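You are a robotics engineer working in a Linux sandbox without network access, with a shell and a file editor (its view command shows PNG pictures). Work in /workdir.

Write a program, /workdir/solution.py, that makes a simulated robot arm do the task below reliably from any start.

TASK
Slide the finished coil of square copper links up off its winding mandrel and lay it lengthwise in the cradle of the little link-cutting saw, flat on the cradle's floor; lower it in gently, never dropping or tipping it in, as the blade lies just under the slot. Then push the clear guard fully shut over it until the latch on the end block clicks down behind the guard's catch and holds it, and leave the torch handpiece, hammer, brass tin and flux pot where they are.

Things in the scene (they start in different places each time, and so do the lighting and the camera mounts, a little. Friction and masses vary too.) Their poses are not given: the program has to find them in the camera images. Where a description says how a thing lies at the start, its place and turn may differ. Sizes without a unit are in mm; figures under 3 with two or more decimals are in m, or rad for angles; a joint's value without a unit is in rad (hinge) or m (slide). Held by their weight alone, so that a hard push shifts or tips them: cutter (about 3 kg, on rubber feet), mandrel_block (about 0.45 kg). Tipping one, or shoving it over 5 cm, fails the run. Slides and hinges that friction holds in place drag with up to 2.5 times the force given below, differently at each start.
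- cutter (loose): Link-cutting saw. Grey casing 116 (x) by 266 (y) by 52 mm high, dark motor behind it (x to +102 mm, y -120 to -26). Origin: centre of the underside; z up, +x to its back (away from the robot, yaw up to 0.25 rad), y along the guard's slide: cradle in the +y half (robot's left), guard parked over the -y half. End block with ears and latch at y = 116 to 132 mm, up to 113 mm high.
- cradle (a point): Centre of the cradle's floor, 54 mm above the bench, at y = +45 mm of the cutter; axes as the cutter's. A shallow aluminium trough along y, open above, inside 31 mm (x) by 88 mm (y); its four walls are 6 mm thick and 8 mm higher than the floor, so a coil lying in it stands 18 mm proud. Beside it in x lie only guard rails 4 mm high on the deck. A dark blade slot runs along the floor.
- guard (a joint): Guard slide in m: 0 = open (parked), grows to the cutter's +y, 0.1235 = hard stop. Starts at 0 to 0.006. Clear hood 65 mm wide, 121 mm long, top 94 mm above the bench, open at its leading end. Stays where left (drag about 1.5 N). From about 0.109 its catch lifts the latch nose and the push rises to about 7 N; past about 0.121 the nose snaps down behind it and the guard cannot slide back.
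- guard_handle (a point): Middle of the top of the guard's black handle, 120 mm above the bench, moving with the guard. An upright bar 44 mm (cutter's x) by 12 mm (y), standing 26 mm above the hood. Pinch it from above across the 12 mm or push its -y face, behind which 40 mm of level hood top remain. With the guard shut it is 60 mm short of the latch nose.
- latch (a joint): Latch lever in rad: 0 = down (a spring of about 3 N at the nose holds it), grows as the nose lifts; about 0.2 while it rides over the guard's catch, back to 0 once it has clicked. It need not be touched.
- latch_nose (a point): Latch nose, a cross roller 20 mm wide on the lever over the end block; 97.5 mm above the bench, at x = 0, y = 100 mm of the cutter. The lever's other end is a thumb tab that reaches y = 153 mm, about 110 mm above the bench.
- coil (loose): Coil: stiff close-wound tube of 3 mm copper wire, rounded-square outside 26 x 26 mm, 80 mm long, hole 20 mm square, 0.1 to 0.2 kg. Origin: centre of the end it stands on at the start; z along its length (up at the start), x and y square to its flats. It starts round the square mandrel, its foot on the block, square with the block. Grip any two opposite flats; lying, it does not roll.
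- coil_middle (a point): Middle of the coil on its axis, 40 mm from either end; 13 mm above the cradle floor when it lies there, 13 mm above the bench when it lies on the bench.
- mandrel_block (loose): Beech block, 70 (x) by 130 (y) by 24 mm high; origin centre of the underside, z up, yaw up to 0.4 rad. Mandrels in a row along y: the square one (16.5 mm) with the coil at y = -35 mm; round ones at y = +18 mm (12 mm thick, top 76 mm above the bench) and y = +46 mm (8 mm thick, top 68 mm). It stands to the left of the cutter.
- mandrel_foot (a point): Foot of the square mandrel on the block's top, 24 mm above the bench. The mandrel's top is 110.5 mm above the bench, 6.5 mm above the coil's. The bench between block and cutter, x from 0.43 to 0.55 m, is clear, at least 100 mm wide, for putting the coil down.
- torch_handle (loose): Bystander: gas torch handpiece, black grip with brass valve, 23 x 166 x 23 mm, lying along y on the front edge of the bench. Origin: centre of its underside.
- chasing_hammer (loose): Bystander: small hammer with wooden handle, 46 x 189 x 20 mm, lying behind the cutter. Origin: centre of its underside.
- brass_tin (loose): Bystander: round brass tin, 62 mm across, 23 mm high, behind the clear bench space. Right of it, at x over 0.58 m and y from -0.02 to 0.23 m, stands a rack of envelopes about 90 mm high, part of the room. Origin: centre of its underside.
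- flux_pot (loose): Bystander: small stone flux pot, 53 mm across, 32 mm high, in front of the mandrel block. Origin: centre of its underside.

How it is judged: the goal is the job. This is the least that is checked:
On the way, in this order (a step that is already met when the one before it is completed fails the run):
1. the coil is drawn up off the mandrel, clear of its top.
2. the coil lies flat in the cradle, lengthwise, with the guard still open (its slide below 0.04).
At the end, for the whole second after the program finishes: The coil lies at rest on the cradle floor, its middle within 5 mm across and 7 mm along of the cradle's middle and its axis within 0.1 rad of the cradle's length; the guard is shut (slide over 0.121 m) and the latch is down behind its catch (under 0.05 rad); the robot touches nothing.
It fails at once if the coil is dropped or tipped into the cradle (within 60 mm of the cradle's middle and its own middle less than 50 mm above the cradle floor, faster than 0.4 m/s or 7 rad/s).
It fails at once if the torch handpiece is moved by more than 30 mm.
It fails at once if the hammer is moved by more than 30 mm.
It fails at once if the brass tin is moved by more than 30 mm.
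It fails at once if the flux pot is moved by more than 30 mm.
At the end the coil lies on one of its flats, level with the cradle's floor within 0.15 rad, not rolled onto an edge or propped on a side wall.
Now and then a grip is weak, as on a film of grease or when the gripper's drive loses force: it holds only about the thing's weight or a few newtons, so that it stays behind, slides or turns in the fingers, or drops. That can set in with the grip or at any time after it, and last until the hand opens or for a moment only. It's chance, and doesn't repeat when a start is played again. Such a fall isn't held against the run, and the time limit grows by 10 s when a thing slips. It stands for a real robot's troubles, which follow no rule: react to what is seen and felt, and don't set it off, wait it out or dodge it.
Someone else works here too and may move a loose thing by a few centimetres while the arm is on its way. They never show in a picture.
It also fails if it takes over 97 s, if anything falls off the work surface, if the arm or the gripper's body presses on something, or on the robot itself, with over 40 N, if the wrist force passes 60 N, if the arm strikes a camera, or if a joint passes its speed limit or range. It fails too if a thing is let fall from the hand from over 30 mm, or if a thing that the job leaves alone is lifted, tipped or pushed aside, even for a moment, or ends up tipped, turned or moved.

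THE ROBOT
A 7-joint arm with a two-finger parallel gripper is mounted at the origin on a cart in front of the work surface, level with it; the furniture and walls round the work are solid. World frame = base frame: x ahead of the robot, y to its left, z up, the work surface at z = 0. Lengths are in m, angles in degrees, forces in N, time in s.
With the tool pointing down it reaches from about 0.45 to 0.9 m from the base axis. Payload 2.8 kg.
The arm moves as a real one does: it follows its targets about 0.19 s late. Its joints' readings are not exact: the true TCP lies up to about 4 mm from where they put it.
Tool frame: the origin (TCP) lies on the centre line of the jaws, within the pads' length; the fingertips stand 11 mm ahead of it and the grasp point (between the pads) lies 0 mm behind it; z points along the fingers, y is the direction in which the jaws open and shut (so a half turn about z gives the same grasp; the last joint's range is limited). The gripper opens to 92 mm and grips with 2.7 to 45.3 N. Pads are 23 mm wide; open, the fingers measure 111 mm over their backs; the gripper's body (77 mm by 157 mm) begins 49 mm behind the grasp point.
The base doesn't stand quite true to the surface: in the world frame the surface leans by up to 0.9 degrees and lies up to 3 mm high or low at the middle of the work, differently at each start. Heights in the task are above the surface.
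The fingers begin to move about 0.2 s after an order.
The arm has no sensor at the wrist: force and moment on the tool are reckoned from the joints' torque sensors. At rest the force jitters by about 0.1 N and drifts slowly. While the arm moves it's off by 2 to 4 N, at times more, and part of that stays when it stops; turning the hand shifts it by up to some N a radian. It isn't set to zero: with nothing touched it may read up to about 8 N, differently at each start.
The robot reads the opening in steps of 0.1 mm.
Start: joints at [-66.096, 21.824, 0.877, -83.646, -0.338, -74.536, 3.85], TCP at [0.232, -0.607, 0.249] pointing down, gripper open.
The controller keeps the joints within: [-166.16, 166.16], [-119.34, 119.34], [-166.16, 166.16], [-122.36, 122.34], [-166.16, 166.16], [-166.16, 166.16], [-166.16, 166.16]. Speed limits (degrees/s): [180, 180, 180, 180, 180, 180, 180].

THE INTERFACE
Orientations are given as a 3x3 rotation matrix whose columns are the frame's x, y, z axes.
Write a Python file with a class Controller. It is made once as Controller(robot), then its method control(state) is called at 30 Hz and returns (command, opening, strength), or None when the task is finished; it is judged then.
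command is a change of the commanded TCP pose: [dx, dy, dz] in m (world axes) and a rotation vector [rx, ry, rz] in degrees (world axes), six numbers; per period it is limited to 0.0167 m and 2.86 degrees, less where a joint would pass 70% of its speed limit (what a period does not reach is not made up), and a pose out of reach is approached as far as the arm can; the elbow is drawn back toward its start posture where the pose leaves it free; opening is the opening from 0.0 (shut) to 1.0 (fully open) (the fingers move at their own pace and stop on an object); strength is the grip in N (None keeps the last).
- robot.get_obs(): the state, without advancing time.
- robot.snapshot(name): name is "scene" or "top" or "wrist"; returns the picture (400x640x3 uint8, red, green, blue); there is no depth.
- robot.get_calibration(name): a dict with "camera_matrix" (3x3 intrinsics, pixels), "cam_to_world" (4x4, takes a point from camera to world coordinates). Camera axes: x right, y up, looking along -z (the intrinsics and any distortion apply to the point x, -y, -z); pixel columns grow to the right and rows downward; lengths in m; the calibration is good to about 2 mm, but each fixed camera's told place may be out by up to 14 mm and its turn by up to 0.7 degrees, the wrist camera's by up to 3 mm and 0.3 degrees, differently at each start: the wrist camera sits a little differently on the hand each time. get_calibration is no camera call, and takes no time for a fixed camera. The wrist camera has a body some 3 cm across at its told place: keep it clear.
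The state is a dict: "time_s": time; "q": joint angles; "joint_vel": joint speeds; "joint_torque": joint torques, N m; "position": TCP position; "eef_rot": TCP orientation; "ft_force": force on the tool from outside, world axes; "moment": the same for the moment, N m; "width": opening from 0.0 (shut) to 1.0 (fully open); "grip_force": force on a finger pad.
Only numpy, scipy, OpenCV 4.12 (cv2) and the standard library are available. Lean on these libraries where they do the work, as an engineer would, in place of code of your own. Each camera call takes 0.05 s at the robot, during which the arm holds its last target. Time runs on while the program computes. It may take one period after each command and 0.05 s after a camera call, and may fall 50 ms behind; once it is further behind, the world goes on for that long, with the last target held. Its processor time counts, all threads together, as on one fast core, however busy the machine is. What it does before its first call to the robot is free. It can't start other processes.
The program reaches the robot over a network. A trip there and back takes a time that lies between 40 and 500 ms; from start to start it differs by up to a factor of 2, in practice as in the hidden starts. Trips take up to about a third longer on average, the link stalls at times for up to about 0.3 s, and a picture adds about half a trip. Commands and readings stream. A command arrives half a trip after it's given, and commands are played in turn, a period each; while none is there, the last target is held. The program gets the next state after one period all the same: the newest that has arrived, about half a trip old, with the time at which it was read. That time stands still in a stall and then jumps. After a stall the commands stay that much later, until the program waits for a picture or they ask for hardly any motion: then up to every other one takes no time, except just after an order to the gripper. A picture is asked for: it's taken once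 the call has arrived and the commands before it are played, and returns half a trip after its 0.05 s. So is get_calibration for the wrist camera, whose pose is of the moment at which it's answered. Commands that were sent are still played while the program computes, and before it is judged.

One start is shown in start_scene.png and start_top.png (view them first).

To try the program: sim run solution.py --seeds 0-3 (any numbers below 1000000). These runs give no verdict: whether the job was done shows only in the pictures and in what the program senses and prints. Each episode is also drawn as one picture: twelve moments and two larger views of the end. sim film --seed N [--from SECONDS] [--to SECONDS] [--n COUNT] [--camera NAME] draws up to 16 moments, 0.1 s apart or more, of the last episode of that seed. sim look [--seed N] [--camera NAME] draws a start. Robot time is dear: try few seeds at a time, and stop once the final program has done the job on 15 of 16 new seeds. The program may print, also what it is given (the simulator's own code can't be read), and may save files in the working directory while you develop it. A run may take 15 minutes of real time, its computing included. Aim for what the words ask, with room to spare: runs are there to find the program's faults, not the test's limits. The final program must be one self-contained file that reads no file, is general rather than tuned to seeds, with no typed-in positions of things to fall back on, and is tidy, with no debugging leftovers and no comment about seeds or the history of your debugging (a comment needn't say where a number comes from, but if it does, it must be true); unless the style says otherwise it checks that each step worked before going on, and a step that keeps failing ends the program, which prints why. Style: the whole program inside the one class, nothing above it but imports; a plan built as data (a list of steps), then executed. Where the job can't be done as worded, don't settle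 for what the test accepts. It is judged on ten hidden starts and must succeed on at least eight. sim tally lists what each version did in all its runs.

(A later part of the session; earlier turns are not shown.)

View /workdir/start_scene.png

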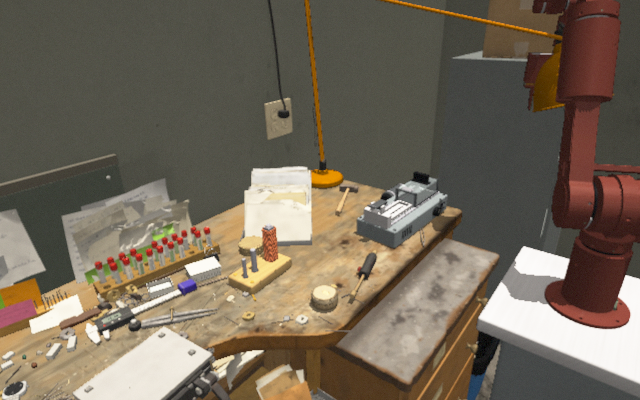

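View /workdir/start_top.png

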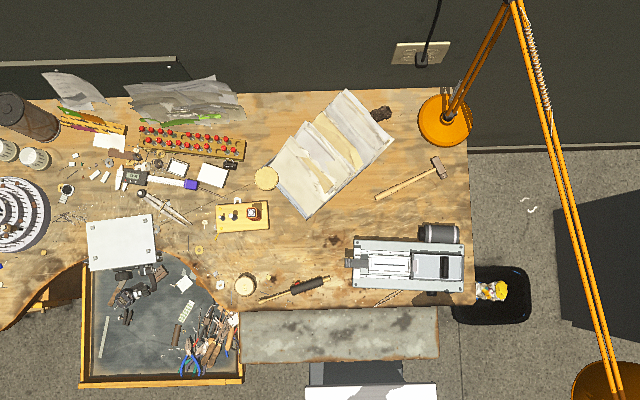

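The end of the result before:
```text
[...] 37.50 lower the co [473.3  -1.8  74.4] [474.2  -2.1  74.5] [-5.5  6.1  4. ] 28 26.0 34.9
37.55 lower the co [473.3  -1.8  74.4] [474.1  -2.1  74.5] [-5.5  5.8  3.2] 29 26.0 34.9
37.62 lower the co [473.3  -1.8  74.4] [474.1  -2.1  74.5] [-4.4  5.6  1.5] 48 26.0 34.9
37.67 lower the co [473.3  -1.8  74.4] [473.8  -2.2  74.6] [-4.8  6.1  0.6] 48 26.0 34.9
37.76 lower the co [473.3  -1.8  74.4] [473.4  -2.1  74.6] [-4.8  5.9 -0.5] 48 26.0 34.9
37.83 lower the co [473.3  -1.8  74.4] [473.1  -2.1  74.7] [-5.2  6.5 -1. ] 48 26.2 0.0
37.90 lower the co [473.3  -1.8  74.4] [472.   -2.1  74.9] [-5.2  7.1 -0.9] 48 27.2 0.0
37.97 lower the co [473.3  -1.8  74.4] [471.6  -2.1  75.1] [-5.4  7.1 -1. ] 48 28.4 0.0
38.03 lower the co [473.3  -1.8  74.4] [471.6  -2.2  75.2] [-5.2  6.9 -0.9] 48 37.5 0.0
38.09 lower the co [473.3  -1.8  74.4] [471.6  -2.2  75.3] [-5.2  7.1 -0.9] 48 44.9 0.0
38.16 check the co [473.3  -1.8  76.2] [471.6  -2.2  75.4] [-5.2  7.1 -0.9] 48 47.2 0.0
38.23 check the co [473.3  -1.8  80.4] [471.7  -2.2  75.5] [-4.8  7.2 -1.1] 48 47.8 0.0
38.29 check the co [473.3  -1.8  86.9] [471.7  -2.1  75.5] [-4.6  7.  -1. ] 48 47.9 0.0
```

```bash
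cd /workdir; cat > dev/t2.py <<'E'
from dev.v import *
from dev.t1x import six
L,V=load('719314fa');out=[]
for i in(7,8,10,11,13):
    c,v=mk(V[i]);p=c.recognise_coil(v) if c.held is None else v.hand@c.fit_held(v)
    print(i,six(p),six(np.linalg.inv(c.saw)@p))
    if i>10:p=c.saw@c.pose((.001,.044,.067),np.pi/2)
    im=cv2.resize(V[i]['img'][90:360,270:410,::-1],None,fx=4,fy=4,interpolation=cv2.INTER_CUBIC)
    f=lambda q:((q-[270,90]+.5)*4).astype('i4')
    cv2.polylines(im,[cv2.convexHull(f(c.project(v,c.apply(p,c.coil_shape()))))],1,(255,255,0))
    for q in f(c.coil_outline(v,p,5)[3]):cv2.circle(im,q,1,(0,255,0),-1)
    out.append(im)
cv2.imwrite('/tmp/a.png',np.hstack(out))
log,P=pickle.load(open('dev/d/p1.pkl','rb'));out=[]
from itertools import product
for i in(13,14,16,17):
    st=P[i][3];im=P[i][1][...,::-1];t=lambda X:proj(P[i][2],np.array(X)@st['eef_rot'].T+st['position']);u,w=t([0,0,-.08]).astype(int)-60
    z=cv2.resize(im[w:w+120,u:u+120],None,fx=5,fy=5,interpolation=cv2.INTER_CUBIC)
    for lo,hi in(((-.02,-.079,-.14),(.02,.079,-.06)),((-.06,-.02,-.12),(-.02,.02,-.08))):
        Q=np.array(list(product(*zip(lo,hi))));q=((t(Q)-[u,w]+.5)*5).astype(int)
        for a in range(8):
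            for b in range(a):
                if (Q[a]!=Q[b]).sum()==1:cv2.line(z,q[a],q[b],(255,255,0))
    out.append(z)
cv2.imwrite('/tmp/b.png',np.hstack(out))
E
cat > dev/t1x.py <<'E'
import numpy as np,warnings
from scipy.spatial.transform import Rotation as Rot
warnings.simplefilter('ignore',UserWarning)
def six(p): return np.r_[p[:3,3]*1e3,Rot.from_matrix(p[:3,:3]).as_euler('ZYX',degrees=True)].round(1)
E
python3 -m dev.t2
```

View /tmp/a.png

View /tmp/b.png

```text
7 [450.7 270.4   5.   90.1   0.    0. ] [ 39.3 313.8   8.5  77.1   0.    0. ]
8 [449.9 270.3  10.5  90.1  -9.    0. ] [ 38.5 313.9  14.   77.2  -9.    0. ]
10 [472.2  -0.6  80.1 102.7   0.3  -0.1] [-0.1 44.6 84.4 90.   0.3 -0.1]
11 [472.3  -0.5  56.5 103.3   0.    0. ] [-0.2 45.4 61.3 89.9  0.   0. ]
13 [471.9  -2.5  53.3 -76.7   0.    0. ] [ -0.9  43.5  57.2 -89.5   0.    0. ]
```

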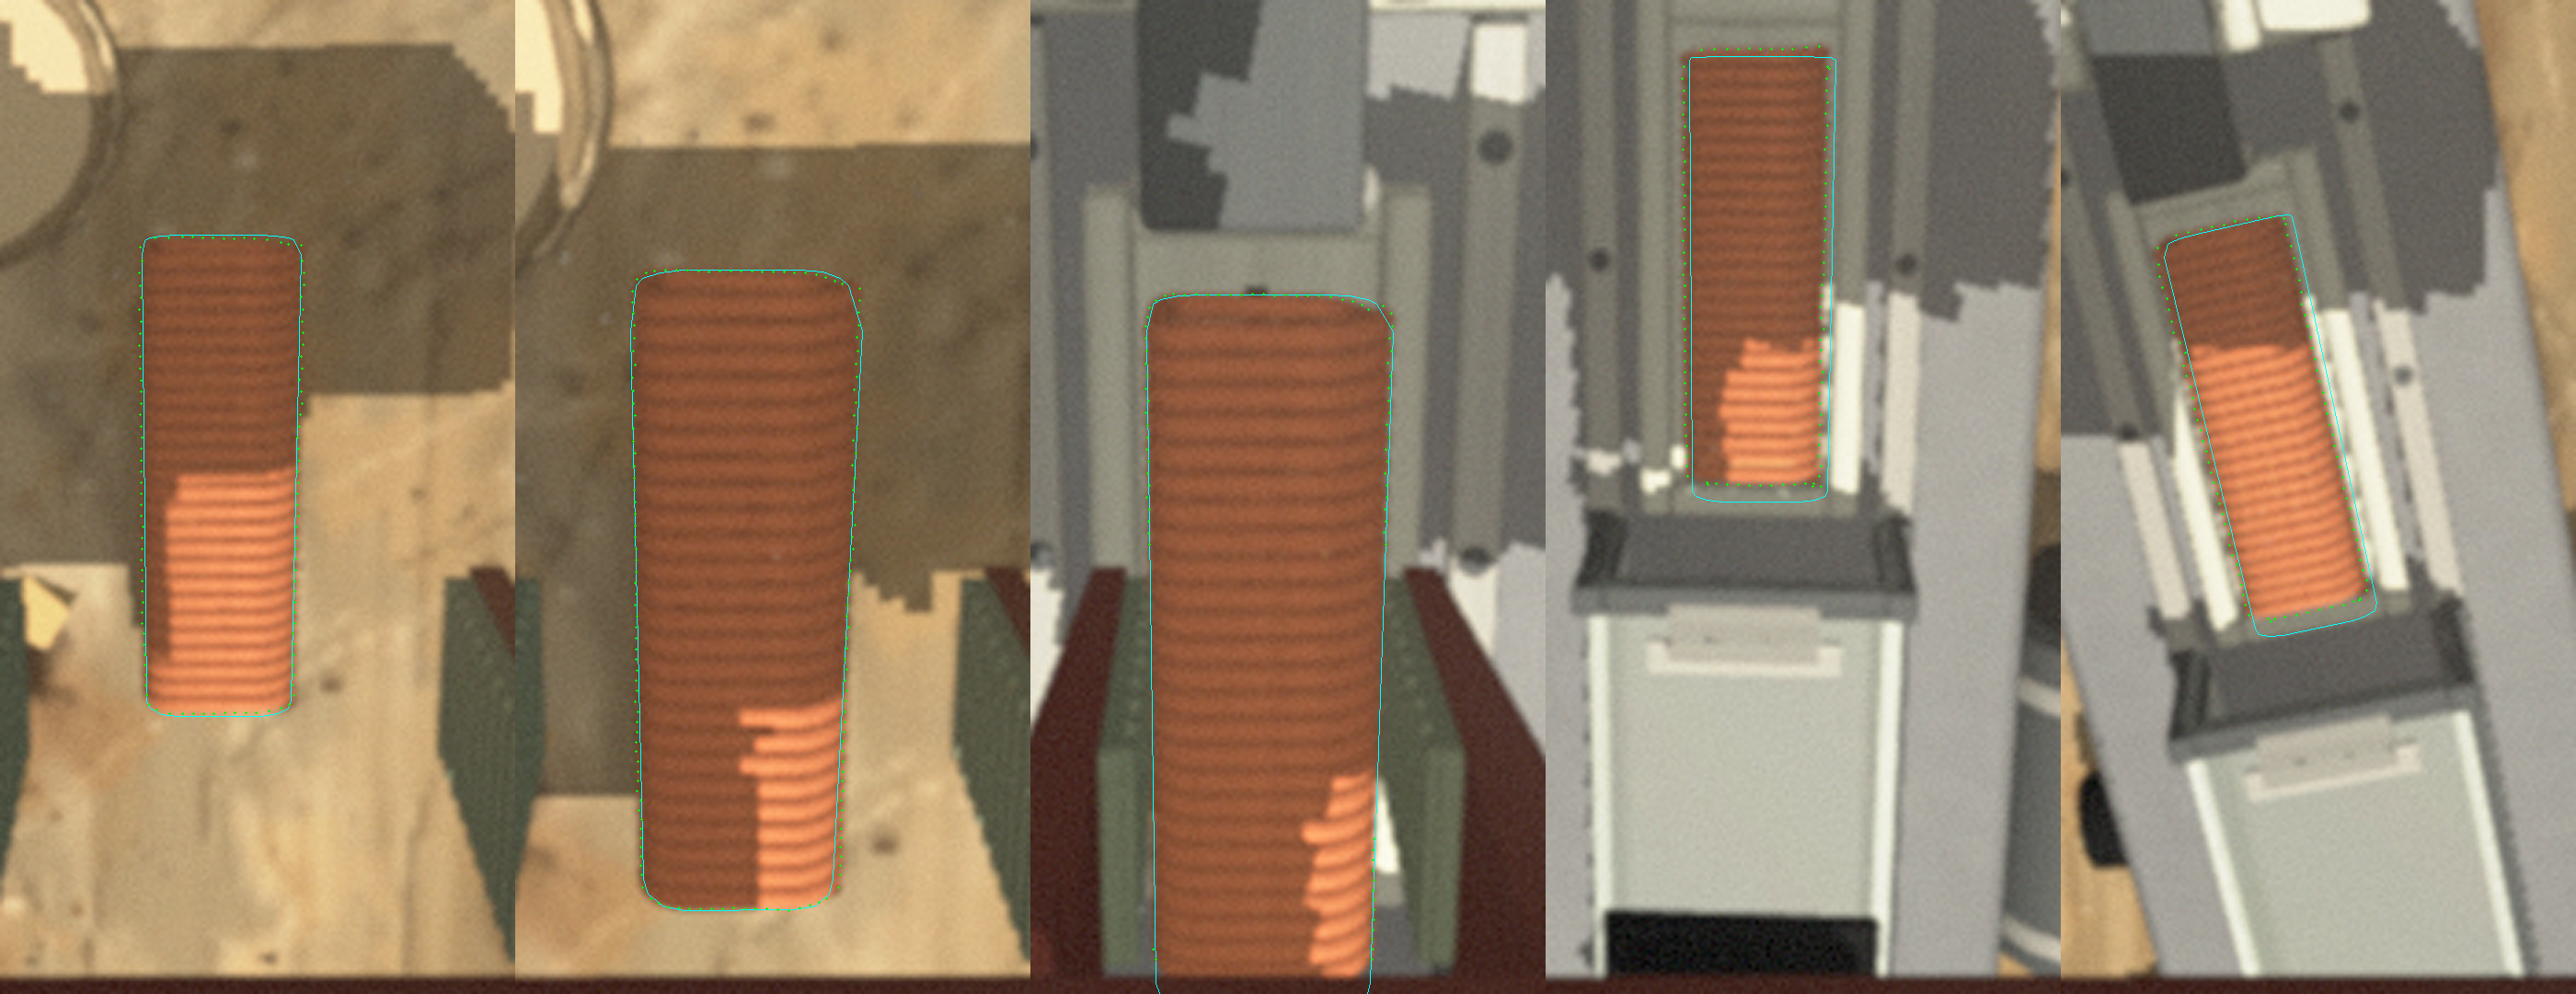

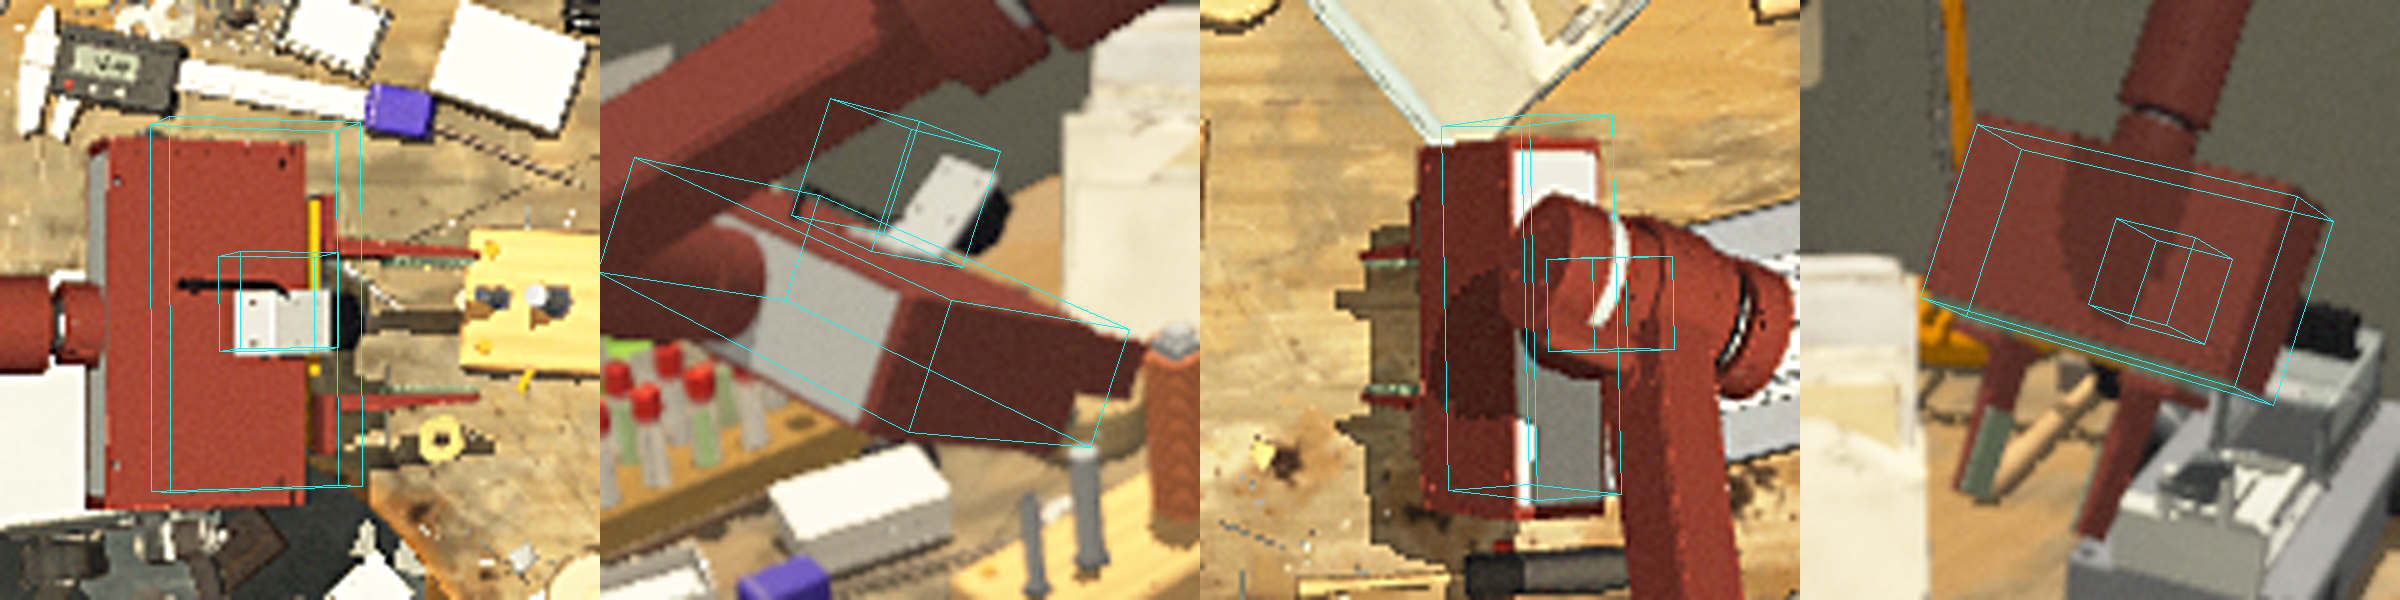

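```bash
cd /workdir; python3 - <<'E'
s=open('solution.py').read()
def rep(a,b):
    global s
    assert s.count(a)==1,(s.count(a),a)
    s=s.replace(a,b)
def between(a,b,new):
    global s
    i=s.index(a);j=s.index(b,i);s=s[:i]+new+s[j:]
rep("0.0395, 0.0072, 0.0055","0.0388, 0.0073, 0.0055")
between("    HAND_BOXES =","                  ((0.051",'''    HAND_BOXES = (((-0.030, -0.079, -0.145), (0.030, 0.079, -0.049)),    # body
                  ((-0.045, -0.050, -0.135), (-0.030, 0.050, -0.055)),   # housing on its back
                  ((-0.060, -0.022, -0.125), (-0.045, 0.022, -0.060)),
''')
rep("((1.05, 0.01), (0.8, 0.0))","((1.12, 0.01), (0.8, 0.0))")
between("        saw_end = (self.saw","        return self.best(options, \"there is no free",'''        saw_end = (self.saw @ (0.0, 0.133, 0.0, 1.0))[1]
        block_end = saw_end + 0.15 if self.block is None else (self.block @ (0.0, -0.065, 0.0, 1.0))[1]
        options = []
        for x, y, turn in product(np.arange(self.FREE_STRIP[0] + 0.025, self.FREE_STRIP[1] - 0.02, 0.02),
                                  np.arange(block_end - 0.04, saw_end + 0.05, -0.012)[:7], (-0.6, -0.3, 0.0, 0.3, 0.6)):
            spot = self.pose((x, y, self.bench_height(y) + self.COIL_HALF[2]), np.pi / 2 + turn)
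            hand = spot @ grasp
            in_strip = abs(x - np.mean(self.FREE_STRIP)) + 0.04 * abs(np.sin(turn)) + 0.02 <= np.ptp(self.FREE_STRIP) / 2
            if not in_strip or min(self.reach_margin(hand), self.reach_margin(spot @ from_above)) < 0.006:
                continue
            room = min(self.clearance(hand, cloud, self.NARROW_OPENING),
                       self.distance(cloud, spot, [(-self.COIL_HALF, self.COIL_HALF)]) - 0.008,
                       self.clearance(spot @ from_above, cloud, self.NARROW_OPENING))
            options.append((min(room, 0.02) - 0.005 * abs(turn) - 0.05 * abs(x - np.mean(self.FREE_STRIP)), room, spot, hand))
''')
rep("    def standing(self):",'''    def bench_height(self, y):
        """The bench's height between where the saw and the block were seen to stand."""
        stands = np.array([thing[1:3, 3] for thing in (self.saw, self.block) if thing is not None])
        return np.interp(y, *stands.T)

    def seat(self):
        """The coil's pose when it lies in the middle of the cradle."""
        return self.saw @ self.pose(self.CRADLE + (0, 0, self.COIL_HALF[2]), np.pi / 2)

    def standing(self):''')
s=s.replace("        seat = self.saw @ self.pose(self.CRADLE + (0, 0, self.COIL_HALF[2]), np.pi / 2)\n","").replace("hand = seat @ self.pose(roll","hand = self.seat() @ self.pose(roll").replace("self.reach_margin(seat @ grasp)","self.reach_margin(self.seat() @ grasp)")
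rep("self.recognise_coil(view, self.saw @ self.pose(self.CRADLE + (0, 0, 0.013), np.pi / 2))","self.recognise_coil(view, self.seat())")
between("        coil = np.linalg.inv(self.saw) @ self.coil\n","    def block_under",'''        coil = np.linalg.inv(self.seat()) @ self.coil
        return bool(np.all(np.abs(coil[:3, 3]) < (0.0052, 0.004, 0.004)) and np.all(np.abs(coil[1:3, 0]) < 0.08))

''')
between("    def fit_coil(","    def recognise_coil",'''    def come_to_rest(self, coil, eye):
        """Squares up a coil that is nearly upright or level and, if it is near the bench or the
        cradle's floor, moves it there along the line of sight from `eye`. Returns the pose and
        how far it may still be out."""
        place, yaw = coil[:3, 3], np.arctan2(-coil[0, 1], coil[1, 1])
        if abs(coil[2, 0]) > 0.75:
            return self.pose(place, yaw, np.pi / 2), (0.01, 0.01, 0.01, 0.2, 0, 0)
        if abs(coil[2, 0]) > 0.09:
            return self.pose(place, yaw, -np.arcsin(coil[2, 0])), (0.01, 0.01, 0.01, 0, 0.1, 0.2)
        in_cradle = np.all(np.abs((np.linalg.inv(self.seat()) @ coil)[:2, 3]) < (0.009, 0.005))
        height = self.seat()[2, 3] if in_cradle else self.bench_height(place[1]) + self.COIL_HALF[2]
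        if abs(place[2] - height) > 0.012:
            return self.pose(place, yaw), (0.01, 0.01, 0.01, 0, 0, 0.2)
        return self.pose(eye + (place - eye) * (height - eye[2]) / (place[2] - eye[2]), yaw), (0.01, 0.01, 0, 0, 0, 0.2)

    def fit_coil(self, views, coil, radii, spread=None):
        """Fits the coil's outline in the views; without `spread` it is taken to be at rest."""
        for radius in radii:
            start, loose = self.come_to_rest(coil, views[-1].camera[:3, 3]) if spread is None else (coil, spread)
            coil, _ = self.refine(
                start, loose, lambda pose, reach: [self.coil_outline(view, pose, reach) for view in views], (radius,))
        return coil

''')
rep("score(fit) - 0.015 *","score(fit) - 0.02 *")
rep('''        coil = self.fit_coil([view], view.hand @ self.held, (6, 3), (0.003, 0.001, 0.001, 0, 0.01, 0.01))
''','''        expected = view.hand @ self.held
        coil = self.fit_coil([view], expected, (8, 4, 2), (0.003, 0.001, 0.001, 0, 0.02, 0.01))
''')
rep('''        held = np.linalg.inv(view.hand) @ coil
''','''        change = np.linalg.inv(expected) @ coil
        if abs(change[2, 3]) < 0.004 and abs(change[2, 0]) < 0.07:
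            return self.held @ self.pose((change[0, 3], 0, 0))
        held = np.linalg.inv(view.hand) @ coil
''')
rep('''        self.set_coil(self.recognise_coil(self.wrist_view()))
''','''        self.coil_views = [self.wrist_view()]
        self.set_coil(self.recognise_coil(self.coil_views[0]))
''')
rep("        self.coil_views = []\n        far, near","        far, near")
rep("        self.coil = self.shifted(spot, z=rest[2, 3] - end[2, 3])\n","        self.coil, self.coil_views = spot, []\n")
open('solution.py','w').write(s)
E
python3 -m dev.t2; cat > dev/t3.py <<'E'
from dev.v import *
from dev.t1x import six
import time
c=C.__new__(C)
lay=[((469,-141,11.5),(559,250,-6)),((482,-44,13),(552,301,-4)),((469,-111,-11.5),(526,332,-18)),((502,-84,-11.5),(578,277,13)),((454,-72,-7),(493,285,-20)),((451,-54,-7),(501,339,18)),((460,-72,9),(588,272,-2)),((425,-108,-9),(518,302,-16)),
((500,-35,-14),(495,250,22)),((500,-35,14),(495,250,-22)),((430,-35,0),(500,250,0)),((490,-35,0),(580,250,0)),((490,-35,0),(500,230,0)),((425,-50,14),(520,250,0))]
for s,k in lay:
    c.saw=c.pose((s[0]/1e3,s[1]/1e3,0),np.radians(s[2]));c.off_mandrel=False;c.block=None
    c.set_coil(c.pose((k[0]/1e3,k[1]/1e3,.064),np.radians(k[2]),np.pi/2))
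    c.coil,g=c.choose_standing_grasp();a=c.to_angles(c.coil@g);print(s,k,np.degrees(a[3:5]).round(),round(c.clearance(c.coil@g,c.obstacles(False),.092)*1e3),end=' | ')
    c.held=np.linalg.inv(g);t=time.time()
    try:
        sp,h=c.choose_spot();print(six(sp)[:4],round(c.clearance(h,c.obstacles(),.042)*1e3),round(c.distance(c.obstacles(),sp,[(-c.COIL_HALF,c.COIL_HALF)])*1e3),round(time.time()-t,2),end=' | ')
        c.coil=sp;c.coil,g=c.choose_lying_grasp();c.held=np.linalg.inv(g);h=c.cradle_hand();print(np.degrees(c.to_angles(h)[3:]).round(),round(c.reach_margin(h)*1e3),round(c.clearance(h,c.obstacles(),.042)*1e3))
    except C.Failure as e: print(e)
E
python3 -m dev.t3
```

```text
7 [450.5 271.6   9.5  90.    0.    0. ] [ 39.4 315.1  13.   77.    0.    0. ]
8 [450.  271.7   9.5  90.    0.    0. ] [ 38.9 315.2  13.   77.    0.    0. ]
10 [472.1   0.   80.2 102.7  -0.   -0.1] [-0.1 45.3 84.4 90.  -0.  -0.1]
11 [471.9   0.6  62.1 103.3   0.    0. ] [-0.3 46.6 67.  89.9  0.   0. ]
13 [472.   -0.3  63.1 -77.    0.    0. ] [ -0.3  45.6  67.  -89.7   0.    0. ]
(469, -141, 11.5) (559, 250, -6) [84. 64.] 6 | [475.  168.2  13.   90. ] 24 37 0.14 | [102.   0.   0.] 23 3
(482, -44, 13) (552, 301, -4) [86. 64.] 6 | [475.  231.1  13.   90. ] 3 27 0.1 | [103.   0.   0.] 25 3
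(469, -111, -11.5) (526, 332, -18) [72. 64.] 6 | [455.  239.5  13.   90. ] 20 38 0.09 | [78.  0.  0.] 35 3
(502, -84, -11.5) (578, 277, 13) [103.  64.] 6 | [455.  207.8  13.   90. ] 20 79 0.1 | [78.  0.  0.] 64 3
(454, -72, -7) (493, 285, -20) [70. 64.] 6 | [455.  204.8  13.   90. ] 3 16 0.1 | [83.  0.  0.] 14 3
(451, -54, -7) (501, 339, 18) [108.  64.] 6 | [475.  234.5  13.   90. ] 9 25 0.1 | [83.  0.  0.] 10 3
(460, -72, 9) (588, 272, -2) [88. 64.] 6 | [495. 202.  13.  90.] 5 44 0.1 | [99.  0.  0.] 8 3
(425, -108, -9) (518, 302, -16) [74. 64.] 6 | [455.  209.2  13.   90. ] 20 35 0.11 | [ 81. -17.   0.] 8 5
(500, -35, -14) (495, 250, 22) [112.  64.] 6 | there is no free place on the bench
(500, -35, 14) (495, 250, -22) [68. 64.] 6 | there is no free place on the bench
(430, -35, 0) (500, 250, 0) [90. 64.] 6 | there is no free place on the bench
(490, -35, 0) (580, 250, 0) [90. 64.] 6 | there is no free place on the bench
(490, -35, 0) (500, 230, 0) [90. 64.] 6 | there is no free place on the bench
(425, -50, 14) (520, 250, 0) [90. 64.] 6 | there is no free place on the bench
```

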